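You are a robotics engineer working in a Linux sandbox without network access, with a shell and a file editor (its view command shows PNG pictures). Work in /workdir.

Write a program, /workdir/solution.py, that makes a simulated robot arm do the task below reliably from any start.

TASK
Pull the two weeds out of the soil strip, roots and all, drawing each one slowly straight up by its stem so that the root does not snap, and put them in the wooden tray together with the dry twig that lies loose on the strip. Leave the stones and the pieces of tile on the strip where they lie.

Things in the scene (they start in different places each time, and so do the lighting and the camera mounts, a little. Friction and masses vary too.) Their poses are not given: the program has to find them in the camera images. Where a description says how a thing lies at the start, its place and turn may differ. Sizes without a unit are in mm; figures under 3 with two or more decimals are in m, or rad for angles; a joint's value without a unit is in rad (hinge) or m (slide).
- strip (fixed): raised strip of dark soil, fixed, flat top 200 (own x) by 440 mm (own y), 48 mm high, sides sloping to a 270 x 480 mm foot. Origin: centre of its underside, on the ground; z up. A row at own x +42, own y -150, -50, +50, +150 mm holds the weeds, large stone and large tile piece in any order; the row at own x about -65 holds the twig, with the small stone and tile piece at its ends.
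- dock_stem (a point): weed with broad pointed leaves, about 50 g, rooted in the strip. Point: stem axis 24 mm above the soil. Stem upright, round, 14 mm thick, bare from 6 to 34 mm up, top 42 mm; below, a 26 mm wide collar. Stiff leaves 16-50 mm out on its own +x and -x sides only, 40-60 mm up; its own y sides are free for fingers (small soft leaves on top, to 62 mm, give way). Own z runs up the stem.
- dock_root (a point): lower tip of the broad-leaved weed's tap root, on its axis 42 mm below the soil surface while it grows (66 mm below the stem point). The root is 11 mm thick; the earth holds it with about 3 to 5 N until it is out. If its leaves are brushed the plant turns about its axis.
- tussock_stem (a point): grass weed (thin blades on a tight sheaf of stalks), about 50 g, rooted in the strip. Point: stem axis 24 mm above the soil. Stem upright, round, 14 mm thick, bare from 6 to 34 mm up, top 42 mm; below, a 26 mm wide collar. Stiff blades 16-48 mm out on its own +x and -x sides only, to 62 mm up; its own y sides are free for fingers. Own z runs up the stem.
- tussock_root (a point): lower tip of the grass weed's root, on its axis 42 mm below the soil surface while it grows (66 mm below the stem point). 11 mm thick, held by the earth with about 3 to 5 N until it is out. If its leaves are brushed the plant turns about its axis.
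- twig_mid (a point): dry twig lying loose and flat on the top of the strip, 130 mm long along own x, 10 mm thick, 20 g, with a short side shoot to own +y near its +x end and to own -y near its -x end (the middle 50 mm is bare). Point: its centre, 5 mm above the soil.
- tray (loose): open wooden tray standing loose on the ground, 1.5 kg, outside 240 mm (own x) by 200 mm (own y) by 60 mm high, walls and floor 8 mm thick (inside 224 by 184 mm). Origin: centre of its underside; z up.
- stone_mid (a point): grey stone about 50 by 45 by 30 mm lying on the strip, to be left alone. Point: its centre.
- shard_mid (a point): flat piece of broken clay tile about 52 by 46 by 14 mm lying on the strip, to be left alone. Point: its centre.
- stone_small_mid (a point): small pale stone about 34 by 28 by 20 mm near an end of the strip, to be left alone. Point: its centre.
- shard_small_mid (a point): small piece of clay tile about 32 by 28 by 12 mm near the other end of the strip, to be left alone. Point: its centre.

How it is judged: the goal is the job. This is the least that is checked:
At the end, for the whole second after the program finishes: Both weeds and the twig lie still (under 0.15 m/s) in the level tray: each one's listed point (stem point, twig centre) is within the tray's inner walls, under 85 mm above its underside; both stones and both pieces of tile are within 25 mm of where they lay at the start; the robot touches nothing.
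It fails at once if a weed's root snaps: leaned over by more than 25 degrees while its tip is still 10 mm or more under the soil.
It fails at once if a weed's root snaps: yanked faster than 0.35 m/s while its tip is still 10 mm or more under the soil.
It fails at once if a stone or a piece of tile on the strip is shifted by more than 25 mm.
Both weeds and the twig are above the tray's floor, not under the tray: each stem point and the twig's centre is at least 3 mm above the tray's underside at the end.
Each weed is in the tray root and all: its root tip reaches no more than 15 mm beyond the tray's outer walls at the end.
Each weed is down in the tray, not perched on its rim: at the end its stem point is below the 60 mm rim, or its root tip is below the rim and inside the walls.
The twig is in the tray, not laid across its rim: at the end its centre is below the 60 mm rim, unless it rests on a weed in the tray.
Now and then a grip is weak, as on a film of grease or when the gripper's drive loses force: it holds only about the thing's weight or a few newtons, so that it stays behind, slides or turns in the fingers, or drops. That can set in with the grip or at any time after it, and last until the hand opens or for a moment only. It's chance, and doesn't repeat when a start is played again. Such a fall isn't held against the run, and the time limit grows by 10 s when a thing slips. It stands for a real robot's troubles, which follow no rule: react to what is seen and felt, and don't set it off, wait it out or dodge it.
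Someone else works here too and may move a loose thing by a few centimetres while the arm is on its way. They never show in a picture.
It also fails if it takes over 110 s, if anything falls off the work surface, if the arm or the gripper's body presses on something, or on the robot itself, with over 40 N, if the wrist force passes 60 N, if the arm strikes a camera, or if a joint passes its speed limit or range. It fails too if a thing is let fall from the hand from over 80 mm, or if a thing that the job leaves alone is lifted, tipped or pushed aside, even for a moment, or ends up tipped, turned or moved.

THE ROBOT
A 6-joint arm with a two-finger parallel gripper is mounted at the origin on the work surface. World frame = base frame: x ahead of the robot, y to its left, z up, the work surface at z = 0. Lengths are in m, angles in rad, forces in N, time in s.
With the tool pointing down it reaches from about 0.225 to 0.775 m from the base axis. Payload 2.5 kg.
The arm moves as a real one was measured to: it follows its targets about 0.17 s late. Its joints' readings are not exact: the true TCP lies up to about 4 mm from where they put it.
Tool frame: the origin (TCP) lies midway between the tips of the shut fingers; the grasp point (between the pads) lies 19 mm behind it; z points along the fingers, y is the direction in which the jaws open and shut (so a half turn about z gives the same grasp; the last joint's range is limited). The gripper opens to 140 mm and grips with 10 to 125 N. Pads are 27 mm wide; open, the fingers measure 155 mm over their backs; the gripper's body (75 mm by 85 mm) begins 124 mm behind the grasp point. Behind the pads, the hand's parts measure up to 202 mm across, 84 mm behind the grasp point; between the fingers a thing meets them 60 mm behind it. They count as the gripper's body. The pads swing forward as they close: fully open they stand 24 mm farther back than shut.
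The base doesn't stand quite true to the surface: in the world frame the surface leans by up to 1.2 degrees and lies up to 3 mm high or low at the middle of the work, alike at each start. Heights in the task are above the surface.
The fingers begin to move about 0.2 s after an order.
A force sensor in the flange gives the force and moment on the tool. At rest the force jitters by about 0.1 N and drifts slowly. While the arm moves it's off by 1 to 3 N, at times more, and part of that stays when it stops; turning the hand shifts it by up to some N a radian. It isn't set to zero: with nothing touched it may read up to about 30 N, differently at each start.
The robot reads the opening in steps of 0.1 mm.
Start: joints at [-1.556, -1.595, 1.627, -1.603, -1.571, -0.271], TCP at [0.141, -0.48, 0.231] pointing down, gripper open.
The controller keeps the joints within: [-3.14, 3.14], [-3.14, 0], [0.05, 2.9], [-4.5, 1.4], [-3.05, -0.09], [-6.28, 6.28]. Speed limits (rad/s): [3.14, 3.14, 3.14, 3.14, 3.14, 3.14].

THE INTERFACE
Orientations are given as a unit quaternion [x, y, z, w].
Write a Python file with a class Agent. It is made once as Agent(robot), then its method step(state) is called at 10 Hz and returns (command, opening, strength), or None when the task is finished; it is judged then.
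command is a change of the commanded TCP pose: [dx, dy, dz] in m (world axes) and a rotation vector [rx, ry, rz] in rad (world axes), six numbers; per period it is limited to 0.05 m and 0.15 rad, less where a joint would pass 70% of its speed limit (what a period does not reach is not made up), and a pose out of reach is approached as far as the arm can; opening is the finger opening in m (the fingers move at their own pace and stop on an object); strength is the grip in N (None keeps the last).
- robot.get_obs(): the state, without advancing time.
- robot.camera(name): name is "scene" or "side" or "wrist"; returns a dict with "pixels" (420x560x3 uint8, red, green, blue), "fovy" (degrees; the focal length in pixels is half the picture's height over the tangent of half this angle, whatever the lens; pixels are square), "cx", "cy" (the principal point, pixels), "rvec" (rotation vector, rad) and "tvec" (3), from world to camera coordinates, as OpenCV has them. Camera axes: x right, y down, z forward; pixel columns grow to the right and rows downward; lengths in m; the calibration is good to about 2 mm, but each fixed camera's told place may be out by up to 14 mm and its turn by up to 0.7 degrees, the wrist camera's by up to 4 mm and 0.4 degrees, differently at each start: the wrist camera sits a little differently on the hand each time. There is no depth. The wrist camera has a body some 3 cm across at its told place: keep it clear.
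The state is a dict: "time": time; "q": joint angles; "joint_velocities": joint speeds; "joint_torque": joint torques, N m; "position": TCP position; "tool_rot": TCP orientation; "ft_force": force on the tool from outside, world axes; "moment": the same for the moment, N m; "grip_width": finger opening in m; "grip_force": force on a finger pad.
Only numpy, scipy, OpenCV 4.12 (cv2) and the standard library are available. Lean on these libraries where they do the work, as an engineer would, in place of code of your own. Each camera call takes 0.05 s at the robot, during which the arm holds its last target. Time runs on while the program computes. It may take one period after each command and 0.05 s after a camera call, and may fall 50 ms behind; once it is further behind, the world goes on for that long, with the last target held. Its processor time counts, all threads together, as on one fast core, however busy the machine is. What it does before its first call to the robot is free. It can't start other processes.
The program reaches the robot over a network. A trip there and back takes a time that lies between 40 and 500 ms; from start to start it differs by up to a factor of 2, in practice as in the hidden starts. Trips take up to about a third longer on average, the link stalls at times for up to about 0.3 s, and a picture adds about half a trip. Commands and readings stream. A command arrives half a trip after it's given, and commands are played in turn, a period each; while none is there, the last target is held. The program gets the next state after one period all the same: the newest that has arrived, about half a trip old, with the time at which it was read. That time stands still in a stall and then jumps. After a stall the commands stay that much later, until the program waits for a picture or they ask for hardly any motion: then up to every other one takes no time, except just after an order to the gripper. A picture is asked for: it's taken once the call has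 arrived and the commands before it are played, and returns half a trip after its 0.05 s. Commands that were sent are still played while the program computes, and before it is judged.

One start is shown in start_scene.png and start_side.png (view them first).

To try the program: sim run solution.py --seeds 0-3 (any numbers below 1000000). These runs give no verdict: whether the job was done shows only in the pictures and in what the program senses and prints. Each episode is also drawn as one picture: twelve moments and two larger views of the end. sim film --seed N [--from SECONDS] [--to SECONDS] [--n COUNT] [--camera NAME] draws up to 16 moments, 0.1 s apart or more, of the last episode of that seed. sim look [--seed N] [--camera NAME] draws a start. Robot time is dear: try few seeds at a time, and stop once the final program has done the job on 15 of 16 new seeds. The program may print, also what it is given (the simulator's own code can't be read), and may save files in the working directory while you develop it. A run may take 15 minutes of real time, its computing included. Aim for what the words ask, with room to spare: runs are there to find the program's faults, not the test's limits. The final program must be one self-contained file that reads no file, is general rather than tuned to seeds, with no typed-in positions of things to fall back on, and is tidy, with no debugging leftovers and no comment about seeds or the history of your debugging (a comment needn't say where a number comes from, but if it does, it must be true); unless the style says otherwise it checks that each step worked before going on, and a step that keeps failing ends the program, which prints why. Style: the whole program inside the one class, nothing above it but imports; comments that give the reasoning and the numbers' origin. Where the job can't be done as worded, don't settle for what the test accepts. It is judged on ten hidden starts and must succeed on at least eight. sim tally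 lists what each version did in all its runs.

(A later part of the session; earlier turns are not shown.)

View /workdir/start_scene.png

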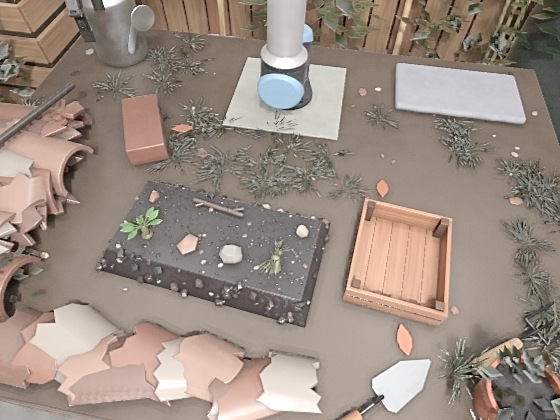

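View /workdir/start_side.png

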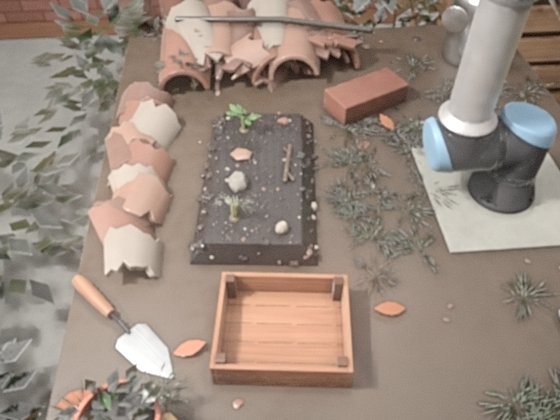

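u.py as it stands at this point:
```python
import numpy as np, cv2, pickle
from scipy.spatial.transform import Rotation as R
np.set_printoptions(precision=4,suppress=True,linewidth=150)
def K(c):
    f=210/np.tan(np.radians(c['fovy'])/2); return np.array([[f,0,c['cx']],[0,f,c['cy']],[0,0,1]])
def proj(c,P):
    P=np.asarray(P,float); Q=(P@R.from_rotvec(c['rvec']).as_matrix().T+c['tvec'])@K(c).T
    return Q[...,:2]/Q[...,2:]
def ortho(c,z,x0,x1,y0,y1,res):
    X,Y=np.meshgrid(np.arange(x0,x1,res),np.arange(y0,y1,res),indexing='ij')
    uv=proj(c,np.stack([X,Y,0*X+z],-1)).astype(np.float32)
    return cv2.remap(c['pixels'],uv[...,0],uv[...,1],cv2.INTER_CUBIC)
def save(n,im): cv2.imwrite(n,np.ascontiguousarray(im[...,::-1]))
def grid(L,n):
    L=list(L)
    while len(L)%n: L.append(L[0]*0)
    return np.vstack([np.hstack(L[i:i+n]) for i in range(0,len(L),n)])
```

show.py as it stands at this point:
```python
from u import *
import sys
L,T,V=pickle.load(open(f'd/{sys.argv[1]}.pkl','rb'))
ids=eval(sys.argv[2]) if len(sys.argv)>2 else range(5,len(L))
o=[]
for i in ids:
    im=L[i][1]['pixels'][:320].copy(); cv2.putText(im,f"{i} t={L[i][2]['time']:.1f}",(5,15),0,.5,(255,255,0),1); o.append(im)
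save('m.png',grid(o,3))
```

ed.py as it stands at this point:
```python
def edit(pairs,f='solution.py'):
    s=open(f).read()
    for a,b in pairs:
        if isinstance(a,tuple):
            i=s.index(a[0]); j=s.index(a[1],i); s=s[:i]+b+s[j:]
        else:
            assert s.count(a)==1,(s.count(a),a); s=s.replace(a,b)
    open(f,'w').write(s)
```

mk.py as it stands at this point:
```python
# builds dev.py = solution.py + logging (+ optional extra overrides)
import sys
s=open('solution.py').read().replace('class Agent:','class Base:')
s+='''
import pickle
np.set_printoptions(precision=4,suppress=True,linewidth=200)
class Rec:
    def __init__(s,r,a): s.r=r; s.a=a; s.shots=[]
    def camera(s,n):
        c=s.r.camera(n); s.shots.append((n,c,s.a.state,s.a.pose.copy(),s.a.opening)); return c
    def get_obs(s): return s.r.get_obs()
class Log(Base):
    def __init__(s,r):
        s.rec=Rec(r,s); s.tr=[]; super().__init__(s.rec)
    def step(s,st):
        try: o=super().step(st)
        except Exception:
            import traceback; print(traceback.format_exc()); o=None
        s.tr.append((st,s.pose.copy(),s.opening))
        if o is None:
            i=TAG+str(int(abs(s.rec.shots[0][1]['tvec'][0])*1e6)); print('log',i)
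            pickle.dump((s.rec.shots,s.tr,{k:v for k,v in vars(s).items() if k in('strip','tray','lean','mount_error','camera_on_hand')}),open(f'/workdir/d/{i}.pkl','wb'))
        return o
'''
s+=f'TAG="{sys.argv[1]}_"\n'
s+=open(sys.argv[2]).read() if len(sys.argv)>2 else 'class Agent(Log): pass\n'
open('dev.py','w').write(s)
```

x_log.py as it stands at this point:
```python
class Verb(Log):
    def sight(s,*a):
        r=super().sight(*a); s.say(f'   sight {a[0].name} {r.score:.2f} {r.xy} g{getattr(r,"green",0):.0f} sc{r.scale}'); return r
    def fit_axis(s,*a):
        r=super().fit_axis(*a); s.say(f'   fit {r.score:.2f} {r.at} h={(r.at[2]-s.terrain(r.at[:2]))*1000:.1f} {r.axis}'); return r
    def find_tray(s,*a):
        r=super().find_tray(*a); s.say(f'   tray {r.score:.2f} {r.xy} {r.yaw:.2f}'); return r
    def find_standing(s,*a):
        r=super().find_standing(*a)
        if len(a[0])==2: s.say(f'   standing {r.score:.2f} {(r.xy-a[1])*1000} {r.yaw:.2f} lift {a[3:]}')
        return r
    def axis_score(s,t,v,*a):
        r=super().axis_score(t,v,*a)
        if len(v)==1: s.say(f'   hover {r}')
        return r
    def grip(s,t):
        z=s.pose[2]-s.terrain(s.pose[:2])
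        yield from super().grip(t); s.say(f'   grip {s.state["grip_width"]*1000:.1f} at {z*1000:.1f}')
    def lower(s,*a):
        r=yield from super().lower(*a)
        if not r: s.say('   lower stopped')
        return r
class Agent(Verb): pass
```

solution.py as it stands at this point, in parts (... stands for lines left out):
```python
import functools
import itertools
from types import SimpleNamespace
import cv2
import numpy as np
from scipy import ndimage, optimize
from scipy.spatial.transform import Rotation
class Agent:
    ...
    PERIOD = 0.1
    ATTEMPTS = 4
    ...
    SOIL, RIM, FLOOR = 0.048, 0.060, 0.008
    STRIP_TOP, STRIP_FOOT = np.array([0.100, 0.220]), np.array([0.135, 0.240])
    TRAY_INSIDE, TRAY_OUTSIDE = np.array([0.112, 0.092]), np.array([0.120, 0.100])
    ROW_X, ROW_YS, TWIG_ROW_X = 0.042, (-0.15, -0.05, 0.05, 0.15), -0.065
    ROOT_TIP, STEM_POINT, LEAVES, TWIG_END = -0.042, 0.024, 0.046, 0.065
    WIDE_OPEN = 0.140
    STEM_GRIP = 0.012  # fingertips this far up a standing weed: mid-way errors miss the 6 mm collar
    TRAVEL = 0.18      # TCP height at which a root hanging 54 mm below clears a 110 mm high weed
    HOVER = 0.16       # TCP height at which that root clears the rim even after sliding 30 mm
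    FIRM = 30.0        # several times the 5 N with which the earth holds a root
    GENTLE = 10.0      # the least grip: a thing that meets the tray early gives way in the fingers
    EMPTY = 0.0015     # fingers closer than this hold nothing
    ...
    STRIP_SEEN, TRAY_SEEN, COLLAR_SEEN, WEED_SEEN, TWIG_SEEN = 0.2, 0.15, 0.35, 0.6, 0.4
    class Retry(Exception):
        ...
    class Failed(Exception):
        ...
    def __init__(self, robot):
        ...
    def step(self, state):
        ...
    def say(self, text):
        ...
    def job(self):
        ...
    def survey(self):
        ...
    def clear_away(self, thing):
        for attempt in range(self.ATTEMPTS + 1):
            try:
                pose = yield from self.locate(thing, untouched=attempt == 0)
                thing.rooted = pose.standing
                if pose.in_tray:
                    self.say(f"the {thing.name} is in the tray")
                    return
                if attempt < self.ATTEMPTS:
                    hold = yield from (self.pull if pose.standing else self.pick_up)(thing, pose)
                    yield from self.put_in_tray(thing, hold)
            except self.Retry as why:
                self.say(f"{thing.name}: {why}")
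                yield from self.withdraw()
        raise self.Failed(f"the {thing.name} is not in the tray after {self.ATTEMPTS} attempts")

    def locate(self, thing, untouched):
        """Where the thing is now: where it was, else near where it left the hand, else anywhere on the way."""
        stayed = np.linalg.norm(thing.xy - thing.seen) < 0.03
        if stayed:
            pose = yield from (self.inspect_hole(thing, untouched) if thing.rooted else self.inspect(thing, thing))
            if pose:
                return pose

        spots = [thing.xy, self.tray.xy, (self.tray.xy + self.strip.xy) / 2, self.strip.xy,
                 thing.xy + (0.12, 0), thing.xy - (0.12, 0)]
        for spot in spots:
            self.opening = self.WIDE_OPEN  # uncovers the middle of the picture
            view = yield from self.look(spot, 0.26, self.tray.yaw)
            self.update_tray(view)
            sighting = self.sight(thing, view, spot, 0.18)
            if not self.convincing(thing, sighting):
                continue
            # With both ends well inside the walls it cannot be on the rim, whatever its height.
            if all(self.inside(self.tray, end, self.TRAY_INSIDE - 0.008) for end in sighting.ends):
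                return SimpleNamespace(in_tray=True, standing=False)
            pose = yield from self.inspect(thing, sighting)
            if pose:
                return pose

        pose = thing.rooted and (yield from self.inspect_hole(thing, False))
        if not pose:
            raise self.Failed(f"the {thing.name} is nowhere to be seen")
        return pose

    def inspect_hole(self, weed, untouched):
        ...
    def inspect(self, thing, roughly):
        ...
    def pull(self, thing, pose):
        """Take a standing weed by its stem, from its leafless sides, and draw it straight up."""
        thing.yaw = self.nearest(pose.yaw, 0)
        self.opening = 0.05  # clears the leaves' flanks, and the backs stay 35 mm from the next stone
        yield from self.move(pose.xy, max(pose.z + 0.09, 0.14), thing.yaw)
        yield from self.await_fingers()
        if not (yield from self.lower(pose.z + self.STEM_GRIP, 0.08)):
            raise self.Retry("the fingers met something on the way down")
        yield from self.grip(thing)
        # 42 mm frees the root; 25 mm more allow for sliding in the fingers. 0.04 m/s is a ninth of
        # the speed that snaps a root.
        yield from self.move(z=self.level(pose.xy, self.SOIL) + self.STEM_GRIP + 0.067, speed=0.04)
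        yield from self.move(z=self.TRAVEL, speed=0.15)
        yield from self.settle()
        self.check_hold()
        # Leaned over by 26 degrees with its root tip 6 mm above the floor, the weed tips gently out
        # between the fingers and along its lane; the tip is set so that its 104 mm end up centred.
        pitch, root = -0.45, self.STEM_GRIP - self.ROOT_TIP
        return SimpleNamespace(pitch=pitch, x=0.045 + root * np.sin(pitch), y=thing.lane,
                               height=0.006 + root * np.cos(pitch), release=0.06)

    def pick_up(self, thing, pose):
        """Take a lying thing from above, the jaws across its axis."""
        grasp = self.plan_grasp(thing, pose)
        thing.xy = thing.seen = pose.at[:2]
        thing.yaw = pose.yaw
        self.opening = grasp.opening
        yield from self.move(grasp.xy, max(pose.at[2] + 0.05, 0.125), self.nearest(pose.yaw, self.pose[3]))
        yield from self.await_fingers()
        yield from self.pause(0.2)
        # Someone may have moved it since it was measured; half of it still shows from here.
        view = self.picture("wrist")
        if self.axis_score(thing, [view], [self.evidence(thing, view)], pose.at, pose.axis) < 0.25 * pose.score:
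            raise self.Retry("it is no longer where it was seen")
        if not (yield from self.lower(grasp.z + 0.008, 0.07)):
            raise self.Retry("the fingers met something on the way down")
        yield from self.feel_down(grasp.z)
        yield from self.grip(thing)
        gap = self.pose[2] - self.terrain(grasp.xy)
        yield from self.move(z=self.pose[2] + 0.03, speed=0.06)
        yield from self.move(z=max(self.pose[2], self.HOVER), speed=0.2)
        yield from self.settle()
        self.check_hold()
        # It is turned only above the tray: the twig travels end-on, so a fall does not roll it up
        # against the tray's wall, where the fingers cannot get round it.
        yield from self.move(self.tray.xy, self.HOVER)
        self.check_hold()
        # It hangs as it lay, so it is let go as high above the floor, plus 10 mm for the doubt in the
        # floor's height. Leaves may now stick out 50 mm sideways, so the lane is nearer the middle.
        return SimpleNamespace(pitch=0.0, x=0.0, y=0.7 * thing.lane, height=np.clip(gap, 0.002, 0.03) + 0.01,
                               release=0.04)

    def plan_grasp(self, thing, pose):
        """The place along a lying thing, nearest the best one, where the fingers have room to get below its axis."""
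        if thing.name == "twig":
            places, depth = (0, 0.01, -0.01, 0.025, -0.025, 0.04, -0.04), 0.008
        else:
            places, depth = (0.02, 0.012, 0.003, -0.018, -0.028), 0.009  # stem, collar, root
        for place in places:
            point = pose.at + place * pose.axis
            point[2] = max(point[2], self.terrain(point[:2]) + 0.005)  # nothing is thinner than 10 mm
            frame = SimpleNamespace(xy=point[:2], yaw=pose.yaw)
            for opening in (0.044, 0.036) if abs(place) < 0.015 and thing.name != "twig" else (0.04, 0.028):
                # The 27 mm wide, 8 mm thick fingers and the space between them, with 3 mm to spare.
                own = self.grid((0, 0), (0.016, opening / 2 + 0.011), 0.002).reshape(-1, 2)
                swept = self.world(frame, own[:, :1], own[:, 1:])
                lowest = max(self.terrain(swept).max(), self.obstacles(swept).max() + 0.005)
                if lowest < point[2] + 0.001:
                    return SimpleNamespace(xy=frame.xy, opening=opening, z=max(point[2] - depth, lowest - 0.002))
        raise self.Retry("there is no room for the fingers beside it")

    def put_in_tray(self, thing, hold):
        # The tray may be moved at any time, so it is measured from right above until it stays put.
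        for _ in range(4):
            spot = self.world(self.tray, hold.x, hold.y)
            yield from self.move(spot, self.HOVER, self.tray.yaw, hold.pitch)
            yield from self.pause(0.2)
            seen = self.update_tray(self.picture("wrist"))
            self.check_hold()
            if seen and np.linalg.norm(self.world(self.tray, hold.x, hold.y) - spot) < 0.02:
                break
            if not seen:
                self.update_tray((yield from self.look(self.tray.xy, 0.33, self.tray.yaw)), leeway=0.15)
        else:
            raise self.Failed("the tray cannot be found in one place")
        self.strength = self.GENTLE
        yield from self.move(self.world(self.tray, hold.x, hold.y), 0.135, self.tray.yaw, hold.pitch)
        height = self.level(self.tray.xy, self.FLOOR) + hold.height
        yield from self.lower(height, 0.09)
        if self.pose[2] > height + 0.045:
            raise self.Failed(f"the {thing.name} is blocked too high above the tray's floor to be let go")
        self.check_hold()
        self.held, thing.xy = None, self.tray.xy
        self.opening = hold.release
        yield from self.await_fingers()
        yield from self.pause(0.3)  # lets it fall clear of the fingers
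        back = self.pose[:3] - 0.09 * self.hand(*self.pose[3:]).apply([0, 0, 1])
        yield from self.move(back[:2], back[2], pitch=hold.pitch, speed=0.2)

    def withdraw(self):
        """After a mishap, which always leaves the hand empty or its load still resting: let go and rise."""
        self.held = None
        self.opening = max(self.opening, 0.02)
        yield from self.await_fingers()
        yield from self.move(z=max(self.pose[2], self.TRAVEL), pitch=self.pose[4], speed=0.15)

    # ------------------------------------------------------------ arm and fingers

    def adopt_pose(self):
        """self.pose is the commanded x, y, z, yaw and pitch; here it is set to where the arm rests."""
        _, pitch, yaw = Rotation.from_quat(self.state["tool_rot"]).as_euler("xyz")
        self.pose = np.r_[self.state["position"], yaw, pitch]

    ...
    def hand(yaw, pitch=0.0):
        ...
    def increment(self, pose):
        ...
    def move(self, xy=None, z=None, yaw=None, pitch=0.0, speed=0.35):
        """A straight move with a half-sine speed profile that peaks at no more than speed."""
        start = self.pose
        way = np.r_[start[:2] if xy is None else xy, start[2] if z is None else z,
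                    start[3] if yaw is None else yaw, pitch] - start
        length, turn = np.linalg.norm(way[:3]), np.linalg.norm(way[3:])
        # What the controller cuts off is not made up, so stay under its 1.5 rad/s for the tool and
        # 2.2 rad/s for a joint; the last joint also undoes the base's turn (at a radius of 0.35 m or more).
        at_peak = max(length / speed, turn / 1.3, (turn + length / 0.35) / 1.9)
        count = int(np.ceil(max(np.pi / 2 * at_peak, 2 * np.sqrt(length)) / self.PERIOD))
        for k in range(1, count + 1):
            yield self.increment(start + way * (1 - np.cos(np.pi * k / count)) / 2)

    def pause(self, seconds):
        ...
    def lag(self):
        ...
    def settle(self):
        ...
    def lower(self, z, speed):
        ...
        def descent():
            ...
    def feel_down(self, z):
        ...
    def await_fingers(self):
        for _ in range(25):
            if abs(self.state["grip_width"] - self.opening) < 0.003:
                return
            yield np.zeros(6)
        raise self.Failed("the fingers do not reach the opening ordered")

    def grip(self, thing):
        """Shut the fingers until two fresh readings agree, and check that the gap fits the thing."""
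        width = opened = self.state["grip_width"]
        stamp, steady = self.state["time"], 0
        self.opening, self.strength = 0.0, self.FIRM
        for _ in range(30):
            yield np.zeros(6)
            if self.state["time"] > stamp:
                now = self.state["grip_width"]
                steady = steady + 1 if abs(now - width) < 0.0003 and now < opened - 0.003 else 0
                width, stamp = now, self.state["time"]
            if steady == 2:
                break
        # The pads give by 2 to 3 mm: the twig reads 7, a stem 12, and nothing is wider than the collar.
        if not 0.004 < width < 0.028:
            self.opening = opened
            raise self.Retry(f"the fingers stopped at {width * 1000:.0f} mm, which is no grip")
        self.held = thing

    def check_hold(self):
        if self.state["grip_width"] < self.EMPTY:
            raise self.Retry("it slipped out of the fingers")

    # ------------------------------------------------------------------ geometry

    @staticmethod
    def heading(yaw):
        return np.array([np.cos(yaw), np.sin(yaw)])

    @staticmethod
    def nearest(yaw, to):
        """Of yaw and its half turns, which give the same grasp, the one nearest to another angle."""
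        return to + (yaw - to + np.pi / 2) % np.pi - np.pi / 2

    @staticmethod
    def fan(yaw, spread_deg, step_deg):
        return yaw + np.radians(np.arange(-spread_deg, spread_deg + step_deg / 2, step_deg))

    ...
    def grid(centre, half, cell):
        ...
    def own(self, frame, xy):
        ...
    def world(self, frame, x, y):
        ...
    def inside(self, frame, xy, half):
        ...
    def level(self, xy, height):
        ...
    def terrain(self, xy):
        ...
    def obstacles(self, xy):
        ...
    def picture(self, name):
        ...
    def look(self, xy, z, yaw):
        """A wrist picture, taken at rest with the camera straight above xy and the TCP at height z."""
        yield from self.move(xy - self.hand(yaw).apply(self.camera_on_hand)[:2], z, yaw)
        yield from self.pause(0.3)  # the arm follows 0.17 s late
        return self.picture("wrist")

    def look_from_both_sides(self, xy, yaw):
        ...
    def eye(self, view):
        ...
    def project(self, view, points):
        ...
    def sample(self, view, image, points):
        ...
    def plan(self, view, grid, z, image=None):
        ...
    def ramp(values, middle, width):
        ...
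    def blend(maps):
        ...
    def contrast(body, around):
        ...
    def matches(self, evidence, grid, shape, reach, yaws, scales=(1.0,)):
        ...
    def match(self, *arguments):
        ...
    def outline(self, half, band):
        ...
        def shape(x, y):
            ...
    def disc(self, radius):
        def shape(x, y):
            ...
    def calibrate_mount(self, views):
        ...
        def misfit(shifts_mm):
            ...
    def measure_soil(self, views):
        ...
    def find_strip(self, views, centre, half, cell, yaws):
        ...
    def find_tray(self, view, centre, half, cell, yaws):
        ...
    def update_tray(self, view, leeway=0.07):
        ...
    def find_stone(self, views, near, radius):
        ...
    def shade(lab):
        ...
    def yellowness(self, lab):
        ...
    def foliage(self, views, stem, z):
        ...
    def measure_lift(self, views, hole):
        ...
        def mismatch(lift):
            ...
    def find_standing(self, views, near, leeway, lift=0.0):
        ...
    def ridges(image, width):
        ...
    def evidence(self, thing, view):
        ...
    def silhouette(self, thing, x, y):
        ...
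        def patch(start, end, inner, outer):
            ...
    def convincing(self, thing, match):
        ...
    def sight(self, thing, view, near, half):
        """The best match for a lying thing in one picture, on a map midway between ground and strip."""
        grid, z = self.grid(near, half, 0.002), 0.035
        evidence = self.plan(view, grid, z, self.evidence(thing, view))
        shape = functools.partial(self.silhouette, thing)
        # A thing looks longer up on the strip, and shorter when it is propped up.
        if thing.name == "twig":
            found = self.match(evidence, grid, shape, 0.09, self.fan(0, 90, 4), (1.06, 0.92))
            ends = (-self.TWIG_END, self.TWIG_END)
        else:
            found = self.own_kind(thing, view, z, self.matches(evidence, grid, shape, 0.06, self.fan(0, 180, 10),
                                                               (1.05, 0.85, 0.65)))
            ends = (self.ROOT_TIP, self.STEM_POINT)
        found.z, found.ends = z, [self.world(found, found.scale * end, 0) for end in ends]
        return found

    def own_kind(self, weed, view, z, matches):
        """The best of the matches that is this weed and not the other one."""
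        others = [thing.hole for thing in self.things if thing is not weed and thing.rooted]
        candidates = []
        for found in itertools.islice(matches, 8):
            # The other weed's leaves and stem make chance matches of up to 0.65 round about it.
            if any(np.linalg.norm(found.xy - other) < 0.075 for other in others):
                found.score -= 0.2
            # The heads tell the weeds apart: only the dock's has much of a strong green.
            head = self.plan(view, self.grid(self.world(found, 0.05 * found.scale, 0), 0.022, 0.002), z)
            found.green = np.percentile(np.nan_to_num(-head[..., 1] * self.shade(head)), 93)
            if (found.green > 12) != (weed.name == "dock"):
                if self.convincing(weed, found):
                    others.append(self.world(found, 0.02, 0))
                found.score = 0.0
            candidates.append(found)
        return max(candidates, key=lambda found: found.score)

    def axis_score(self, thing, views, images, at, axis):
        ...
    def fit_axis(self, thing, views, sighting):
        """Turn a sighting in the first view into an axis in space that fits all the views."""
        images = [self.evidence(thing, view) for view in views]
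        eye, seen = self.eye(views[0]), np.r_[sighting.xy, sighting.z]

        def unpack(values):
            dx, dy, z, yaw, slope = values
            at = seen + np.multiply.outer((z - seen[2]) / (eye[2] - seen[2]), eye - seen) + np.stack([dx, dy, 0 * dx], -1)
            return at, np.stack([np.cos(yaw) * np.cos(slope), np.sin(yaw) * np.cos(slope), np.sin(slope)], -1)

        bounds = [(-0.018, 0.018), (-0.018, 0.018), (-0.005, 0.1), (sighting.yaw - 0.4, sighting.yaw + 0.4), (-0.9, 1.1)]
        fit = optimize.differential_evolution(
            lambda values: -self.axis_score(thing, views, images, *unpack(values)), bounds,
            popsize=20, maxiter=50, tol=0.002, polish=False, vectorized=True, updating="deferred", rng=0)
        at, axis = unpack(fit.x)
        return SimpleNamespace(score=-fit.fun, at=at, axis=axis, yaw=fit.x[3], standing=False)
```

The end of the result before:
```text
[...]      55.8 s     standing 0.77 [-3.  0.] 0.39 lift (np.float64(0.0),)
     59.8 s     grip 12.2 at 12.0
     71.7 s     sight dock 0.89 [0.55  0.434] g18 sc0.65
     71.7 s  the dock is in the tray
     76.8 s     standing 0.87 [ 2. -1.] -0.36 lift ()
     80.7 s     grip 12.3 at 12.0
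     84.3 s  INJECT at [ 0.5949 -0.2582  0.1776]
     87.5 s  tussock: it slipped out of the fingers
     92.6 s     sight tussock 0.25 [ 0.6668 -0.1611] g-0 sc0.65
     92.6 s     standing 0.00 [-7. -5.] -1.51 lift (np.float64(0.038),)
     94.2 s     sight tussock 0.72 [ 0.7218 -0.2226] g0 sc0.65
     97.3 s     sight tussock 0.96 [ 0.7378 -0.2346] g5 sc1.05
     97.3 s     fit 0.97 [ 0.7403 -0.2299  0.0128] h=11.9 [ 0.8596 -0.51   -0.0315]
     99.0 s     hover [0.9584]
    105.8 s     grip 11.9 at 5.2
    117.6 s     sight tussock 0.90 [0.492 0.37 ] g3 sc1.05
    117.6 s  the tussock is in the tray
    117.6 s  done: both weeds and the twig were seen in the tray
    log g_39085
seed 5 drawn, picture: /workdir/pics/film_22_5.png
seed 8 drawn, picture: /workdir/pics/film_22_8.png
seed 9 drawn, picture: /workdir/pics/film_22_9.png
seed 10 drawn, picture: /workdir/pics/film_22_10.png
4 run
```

```bash
cd /workdir; python3 -c "
from u import *
for f,R_ in (('g_39085',((37.7,42),(48.6,52))),('g_54105',((71.3,75),))):
 L,T,V=pickle.load(open(f'd/{f}.pkl','rb'))
 for a,b in R_:
  print(f,' '.join(f\"{st['time']:.1f}:z{st['position'][2]*1000:.0f},w{st['grip_width']*1000:.1f},F{st['grip_force']:.0f}\" for st,p,op in T if a<st['time']<b))
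"; python3 show.py g_27492 "range(15,27)"
```

View /workdir/m.png

```text
g_39085 37.8:z59,w12.2,F30 37.9:z59,w13.8,F3 38.0:z59,w13.9,F2 38.1:z59,w13.9,F2 38.2:z59,w13.9,F2 38.3:z59,w13.9,F2 38.4:z59,w13.9,F2 38.5:z60,w13.9,F2 38.6:z60,w13.9,F2 38.7:z62,w13.9,F2 38.8:z63,w13.9,F2 38.9:z65,w13.9,F2 39.0:z67,w13.9,F2 39.1:z70,w13.9,F2 39.2:z73,w13.9,F2 39.3:z76,w13.8,F2 39.4:z79,w13.8,F2 39.5:z82,w13.6,F2 39.6:z87,w13.5,F2 39.7:z90,w13.2,F2 39.8:z94,w0.0,F0 39.9:z98,w0.0,F0 40.0:z102,w0.0,F0 40.1:z105,w0.0,F0 40.2:z109,w0.0,F0 40.3:z112,w0.0,F0 40.4:z115,w0.0,F0 40.5:z118,w0.0,F0 40.6:z120,w0.0,F0 40.7:z122,w0.0,F0 40.8:z124,w0.0,F0 40.9:z125,w0.0,F0 41.0:z126,w0.0,F0 41.1:z127,w0.0,F0 41.2:z132,w0.0,F0 41.3:z141,w0.0,F0 41.4:z152,w7.9,F0 41.5:z164,w32.6,F0 41.6:z173,w35.0,F0 41.7:z178,w35.0,F0 41.8:z179,w27.1,F0 41.9:z180,w1.3,F0 42.0:z180,w0.0,F0
g_39085 48.7:z59,w12.2,F30 48.8:z59,w13.8,F4 48.9:z59,w14.1,F1 49.0:z59,w14.1,F1 49.1:z59,w14.1,F1 49.2:z59,w14.1,F1 49.3:z59,w14.1,F1 49.4:z59,w14.1,F1 49.5:z60,w14.1,F1 49.6:z60,w14.1,F1 49.7:z61,w14.1,F1 49.8:z63,w14.1,F1 49.9:z65,w14.1,F1 50.0:z67,w14.0,F1 50.1:z70,w14.0,F1 50.2:z73,w14.0,F1 50.3:z76,w13.9,F1 50.4:z79,w13.9,F1 50.5:z83,w13.8,F1 50.6:z86,w13.8,F1 50.7:z90,w13.4,F1 50.8:z94,w0.1,F0 50.9:z98,w0.0,F0 51.0:z102,w0.0,F0 51.1:z106,w0.0,F0 51.2:z109,w0.0,F0 51.3:z112,w0.0,F0 51.4:z115,w0.0,F0 51.5:z118,w0.0,F0 51.6:z120,w0.0,F0 51.7:z122,w0.0,F0 51.8:z124,w0.0,F0 51.9:z125,w0.0,F0 52.0:z126,w0.0,F0
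g_54105 71.4:z59,w12.2,F30 71.5:z59,w13.6,F5 71.6:z59,w13.9,F1 71.7:z59,w13.9,F1 71.8:z59,w13.9,F1 71.9:z59,w13.9,F1 72.0:z59,w13.9,F1 72.1:z59,w13.9,F1 72.2:z60,w13.9,F1 72.3:z61,w13.9,F1 72.4:z63,w13.9,F1 72.5:z65,w13.9,F1 72.6:z67,w13.9,F1 72.7:z70,w13.9,F1 72.8:z73,w13.9,F1 72.9:z76,w13.9,F1 73.0:z80,w13.9,F1 73.1:z83,w13.8,F1 73.2:z87,w13.8,F1 73.3:z91,w13.4,F1 73.4:z95,w0.1,F0 73.5:z99,w0.0,F0 73.6:z102,w0.0,F0 73.7:z106,w0.0,F0 73.8:z110,w0.0,F0 73.9:z113,w0.0,F0 74.0:z115,w0.0,F0 74.1:z118,w0.0,F0 74.2:z121,w0.0,F0 74.3:z122,w0.0,F0 74.4:z124,w0.0,F0 74.5:z125,w12.0,F0 74.6:z126,w34.2,F0 74.7:z127,w35.0,F0 74.8:z132,w35.0,F0 74.9:z143,w21.0,F0 75.0:z154,w0.8,F0
```

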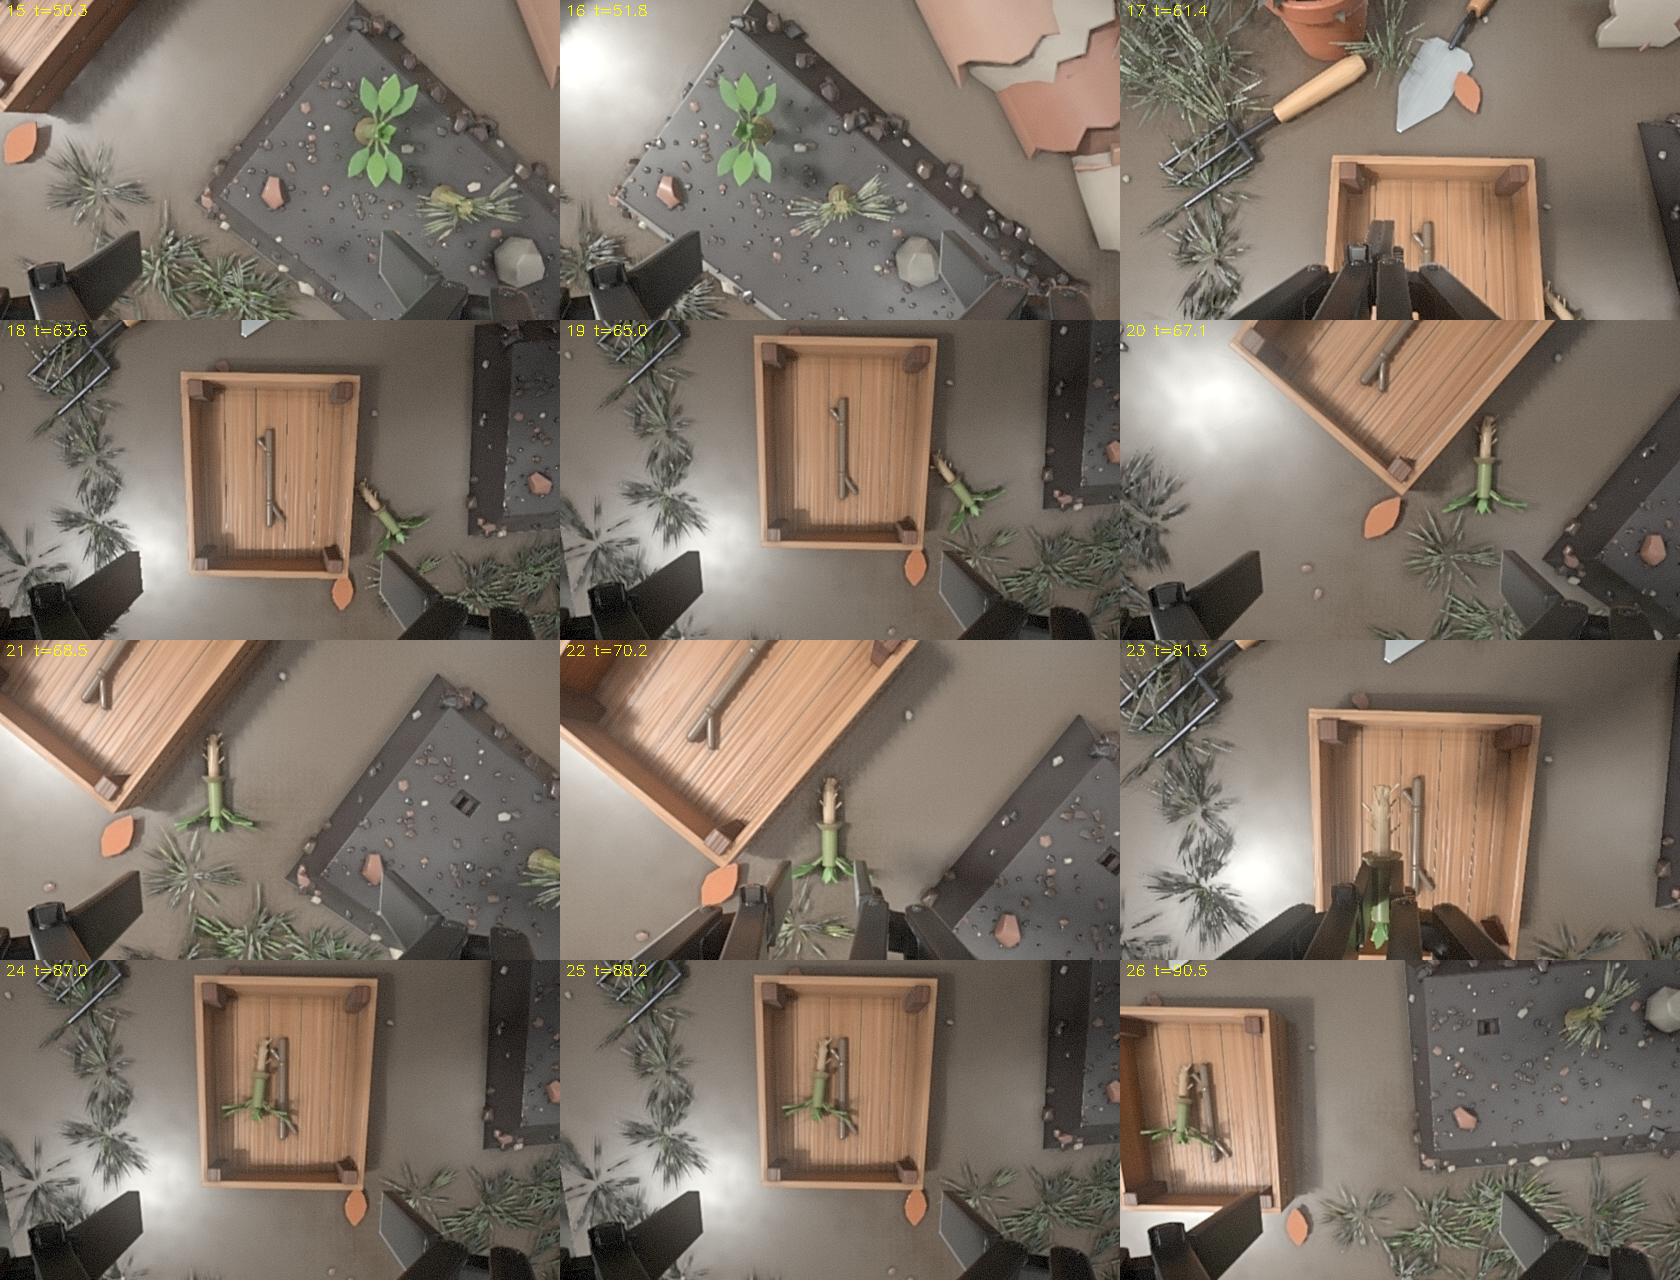

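```bash
cd /workdir; python3 - <<'E'
from ed import edit
edit([
(("    def own_kind(","    def axis_score("),'''    def leave_out_other_weed(self, weed, matches):
        """The best of the matches that is not the other weed, which stands in its hole or lies in the tray."""
        other = next(thing for thing in self.things[1:] if thing is not weed)
        candidates = list(itertools.islice(matches, 6))
        place = other.hole if other.rooted else self.world(self.tray, *other.rest)
        # Leaves and stems make chance matches of up to 0.6 close by, which must not pass.
        mimics = [place] if other.rooted else []
        near = [found for found in candidates
                if self.convincing(weed, found) and np.linalg.norm(found.xy - place) < 0.05]
        if near and not other.rooted:
            same = min(near, key=lambda found: np.linalg.norm(found.xy - place))
            same.score, mimics = 0.0, [self.world(same, 0.02, 0)]
        for found in candidates:
            if any(np.linalg.norm(found.xy - mimic) < 0.06 for mimic in mimics):
                found.score -= 0.15
        return max(candidates, key=lambda found: found.score)

'''),
(("            found = self.own_kind(","            ends = (self.ROOT_TIP"),'''            matches = self.matches(evidence, grid, shape, 0.06, self.fan(0, 175, 10), (1.05, 0.85, 0.65))
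            found = self.leave_out_other_weed(thing, matches)
'''),
("                if pose.in_tray:\n","                if pose.in_tray:\n                    thing.rest = self.own(self.tray, pose.xy)\n"),
("SimpleNamespace(in_tray=True, standing=False)","SimpleNamespace(xy=sighting.xy, in_tray=True, standing=False)"),
("score=-fit.fun, at=at,","score=-fit.fun, xy=at[:2], at=at,"),
("thing.xy = thing.seen = pose.at[:2]","thing.xy = thing.seen = pose.xy"),
("sighting = self.sight(thing, view, spot, 0.18)","sighting = self.sight(thing, view, spot, 0.13 if self.inside(self.tray, spot, 0.01) else 0.2)"),
("""        spots = [thing.xy, self.tray.xy, (self.tray.xy + self.strip.xy) / 2, self.strip.xy,
                 thing.xy + (0.12, 0), thing.xy - (0.12, 0)]""",
"""        spots = [thing.xy, (self.tray.xy + self.strip.xy) / 2, thing.xy + (0.12, 0), thing.xy - (0.12, 0),
                 self.tray.xy, self.strip.xy]"""),
# carrying checks
("""        for k in range(1, count + 1):
            yield self.increment""","""        for k in range(1, count + 1):
            self.check_hold()
            yield self.increment"""),
("        if self.state[\"grip_width\"] < self.EMPTY:\n","        if self.held and self.state[\"grip_width\"] < self.EMPTY:\n"),
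("""        yield from self.move(z=self.TRAVEL, speed=0.15)
        yield from self.settle()
        self.check_hold()
""","""        yield from self.move(z=self.TRAVEL, speed=0.15)
"""),
(("        yield from self.move(z=self.pose[2] + 0.03, speed=0.06)","        # It hangs as it lay"),'''        yield from self.move(z=self.HOVER, speed=0.15)
        if thing.name == "twig":
            # It travels end-on and is turned only above the tray, so that a fall does not roll it up
            # against the tray's wall, where the fingers cannot get round it.
            yield from self.move(self.tray.xy)
'''),
("""            seen = self.update_tray(self.picture("wrist"))
            self.check_hold()
""","""            seen = self.update_tray(self.picture("wrist"))
"""),
("0.04 m/s is a ninth of","0.05 m/s is a seventh of"),
("0.067, speed=0.04)","0.067, speed=0.05)"),
("self.lower(pose.z + self.STEM_GRIP, 0.08)","self.lower(pose.z + self.STEM_GRIP, 0.11)"),
("self.lower(height, 0.09)","self.lower(height, 0.12)"),
("""        if not (yield from self.lower(grasp.z + 0.008, 0.07)):
            raise self.Retry("the fingers met something on the way down")
        yield from self.feel_down(grasp.z)
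""","""        # The surface was found up to 2 mm higher than measured, so the last 5 mm above it are felt for.
        if not (yield from self.lower(max(grasp.z, grasp.surface + 0.005), 0.11)):
            raise self.Retry("the fingers met something on the way down")
        if self.pose[2] > grasp.z + 0.001:
            yield from self.feel_down(grasp.z)
"""),
("opening=opening, z=max(point[2] - depth, lowest - 0.002))","opening=opening, surface=lowest,\n                                           z=max(point[2] - depth, lowest - 0.001))"),
("-0.028), 0.009  #","-0.028), 0.007  #"),
("0.04, -0.04), 0.008","0.04, -0.04), 0.006"),
("< 0.25 * pose.score","< 0.6 * pose.score"),
("half of it still shows from here.","most of it still shows from here."),
(("    def withdraw(","    # -----"),'''    def withdraw(self):
        """After a mishap, which always leaves the hand empty or its load still resting: let go and rise."""
        self.held = None
        self.opening = max(self.opening, 0.02)
        if self.state["grip_width"] > self.EMPTY:
            yield from self.await_fingers()
        yield from self.move(z=max(self.pose[2], self.TRAVEL), pitch=self.pose[4], speed=0.2)

'''),
(("    def grip(self","    def check_hold"),'''    def grip(self, thing):
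        """Close on the thing, and check that the gap fits it and that the pads really press."""
        opened = self.opening
        for _ in range(3):
            width = yield from self.shut_fingers()
            # The pads give by 2 to 3 mm: the twig reads 7, a stem 12, and nothing is wider than the collar.
            fits = 0.004 < width < 0.028
            if fits and self.state["grip_force"] > self.FIRM / 2:
                self.held = thing
                return
            self.opening = opened
            if not fits:
                raise self.Retry(f"the fingers stopped at {width * 1000:.0f} mm, which is no grip")
            self.say(f"{thing.name}: the grip is only {self.state['grip_force']:.0f} N, gripping again")
            yield from self.await_fingers()
        raise self.Retry("the grip stays weak")

    def shut_fingers(self):
        """Shut the fingers until three fresh readings agree; returns the gap."""
        width = opened = self.state["grip_width"]
        stamp, steady = self.state["time"], 0
        self.opening, self.strength = 0.0, self.FIRM
        for _ in range(30):
            yield np.zeros(6)
            if self.state["time"] > stamp:
                now = self.state["grip_width"]
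                steady = steady + 1 if abs(now - width) < 0.0003 and now < opened - 0.003 else 0
                width, stamp = now, self.state["time"]
            if steady == 2:
                break
        return width

'''),
("2 * np.sqrt(length))","1.7 * np.sqrt(length))"),
("[:2], z, yaw)\n        yield from self.pause(0.3)","[:2], z, yaw, speed=0.5)\n        yield from self.pause(0.3)"),
("        yield from self.pause(0.3)  # lets","        yield from self.pause(0.2)  # lets"),
])
E
sed -i 's/ g{getattr(r,"green",0):.0f}//' x_log.py x_inj.py
python3 mk.py h x_log.py; sim run dev.py --seeds 11-14 | grep -v '   tray'
```

```text
seed 11: ran (62.11 s, 1.93 s of it while the program computed)
  peaks (forces smoothed over 0.04 s; joint_speed as a share of its limit): {'wrist_N': 11.69, 'joint_speed': 0.56}
  printed:
      5.5 s     sight twig 0.76 [ 0.4576 -0.115 ] sc1.06
      9.7 s     sight twig 0.76 [ 0.4656 -0.115 ] sc1.06
      9.7 s     fit 0.85 [ 0.4607 -0.1145  0.0522] h=5.7 [0.051  0.9987 0.0031]
     11.4 s     hover [0.8088]
     16.0 s     grip 7.5 at 2.8
     26.8 s     sight twig 0.73 [0.472 0.38 ] sc0.92
     26.8 s  the twig is in the tray
     30.3 s     standing 0.83 [-1.  0.] 0.30 lift ()
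     33.8 s     grip 12.2 at 12.0
     43.1 s     sight tussock 0.78 [0.506 0.416] sc0.65
     43.1 s  the tussock is in the tray
     46.8 s     standing 0.72 [0. 0.] -0.37 lift ()
     50.3 s     grip 12.2 at 12.0
     60.1 s     sight dock 0.86 [0.488 0.348] sc0.85
     60.1 s  the dock is in the tray
     60.1 s  done: both weeds and the twig were seen in the tray
    log h_4050
seed 12: ran (63.03 s, 1.97 s of it while the program computed)
  peaks (forces smoothed over 0.04 s; joint_speed as a share of its limit): {'wrist_N': 4.55, 'joint_speed': 0.59}
  printed:
      5.4 s     sight twig 0.81 [0.4654 0.0308] sc1.06
      9.4 s     sight twig 0.86 [0.4634 0.0288] sc1.06
      9.4 s     fit 0.89 [0.4676 0.028  0.0497] h=2.4 [ 0.081  -0.9967  0.0026]
     11.1 s     hover [0.8751]
     16.0 s     grip 7.5 at -0.5
     26.9 s     sight twig 0.78 [0.446 0.404] sc0.92
     26.9 s  the twig is in the tray
     30.5 s     standing 0.70 [-3.  1.] -0.64 lift ()
     34.1 s     grip 12.1 at 12.0
     43.5 s     sight dock 0.90 [0.464 0.452] sc0.65
     43.5 s  the dock is in the tray
     47.3 s     standing 0.83 [ 2. -1.] -0.05 lift ()
     50.9 s     grip 12.2 at 12.0
     61.0 s     sight tussock 0.85 [0.476 0.368] sc0.85
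     61.0 s  the tussock is in the tray
     61.0 s  done: both weeds and the twig were seen in the tray
    log h_1010
seed 13: ran (71.32 s, 2.33 s of it while the program computed)
  peaks (forces smoothed over 0.04 s; joint_speed as a share of its limit): {'wrist_N': 11.34, 'joint_speed': 0.53}; upsets: ['tray was moved 32 mm at 28.6 s']
  printed:
      5.6 s     sight twig 0.80 [ 0.4992 -0.0295] sc1.06
      9.5 s     sight twig 0.82 [ 0.4972 -0.0335] sc1.06
      9.5 s     fit 0.88 [ 0.5002 -0.0319  0.0516] h=5.2 [ 0.1204 -0.9927  0.0037]
     11.2 s     hover [0.8557]
     15.9 s     grip 7.5 at 3.0
     16.5 s  twig: it slipped out of the fingers
     19.3 s     sight twig 0.82 [ 0.4961 -0.0338] sc1.06
     19.3 s     fit 0.87 [ 0.4997 -0.0334  0.0514] h=5.0 [ 0.118  -0.993   0.0113]
     20.8 s     hover [0.8706]
     26.1 s     grip 7.5 at 3.0
     37.1 s     sight twig 0.74 [0.464 0.346] sc0.92
     37.1 s  the twig is in the tray
     40.4 s     standing 0.81 [-2.  1.] 0.39 lift ()
     43.9 s     grip 12.1 at 12.1
     52.8 s     sight tussock 0.79 [0.494 0.384] sc0.85
     52.8 s  the tussock is in the tray
     56.5 s     standing 0.69 [-2.  1.] -0.78 lift ()
     60.0 s     grip 12.1 at 12.1
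     69.3 s     sight dock 0.85 [0.486 0.302] sc0.65
     69.3 s  the dock is in the tray
     69.3 s  done: both weeds and the twig were seen in the tray
    log h_13322
seed 14: ran (66.95 s, 2.27 s of it while the program computed)
  peaks (forces smoothed over 0.04 s; joint_speed as a share of its limit): {'wrist_N': 3.33, 'joint_speed': 0.6}
  printed:
      5.4 s     sight twig 0.60 [ 0.4955 -0.0959] sc1.06
      9.3 s     sight twig 0.71 [ 0.5015 -0.1019] sc1.06
      9.3 s     fit 0.75 [ 0.4968 -0.1043  0.054 ] h=8.3 [0.0772 0.997  0.0023]
     10.9 s     hover [0.7492]
     14.7 s     grip 7.5 at 2.3
     24.8 s     sight twig 0.56 [0.46 0.4 ] sc0.92
     24.8 s  the twig is in the tray
     28.3 s     standing 0.78 [-3. -1.] -0.55 lift ()
     31.5 s     grip 12.2 at 12.0
     32.9 s  tussock: it slipped out of the fingers
     35.6 s     sight tussock 0.47 [0.5834 0.064 ] sc0.65
     35.6 s     standing 0.78 [-4. -1.] -0.51 lift (np.float64(0.0),)
     39.0 s     grip 12.2 at 12.1
     48.3 s     sight tussock 0.83 [0.482 0.448] sc0.85
     48.3 s  the tussock is in the tray
     52.0 s     standing 0.63 [1. 0.] 0.40 lift ()
     55.2 s     grip 12.2 at 12.0
     65.0 s     sight dock 0.88 [0.494 0.366] sc0.85
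     65.0 s  the dock is in the tray
     65.0 s  done: both weeds and the twig were seen in the tray
    log h_3601
seed 11 drawn, picture: /workdir/pics/film_26_11.png
seed 12 drawn, picture: /workdir/pics/film_26_12.png
seed 13 drawn, picture: /workdir/pics/film_26_13.png
seed 14 drawn, picture: /workdir/pics/film_26_14.png
4 run
```

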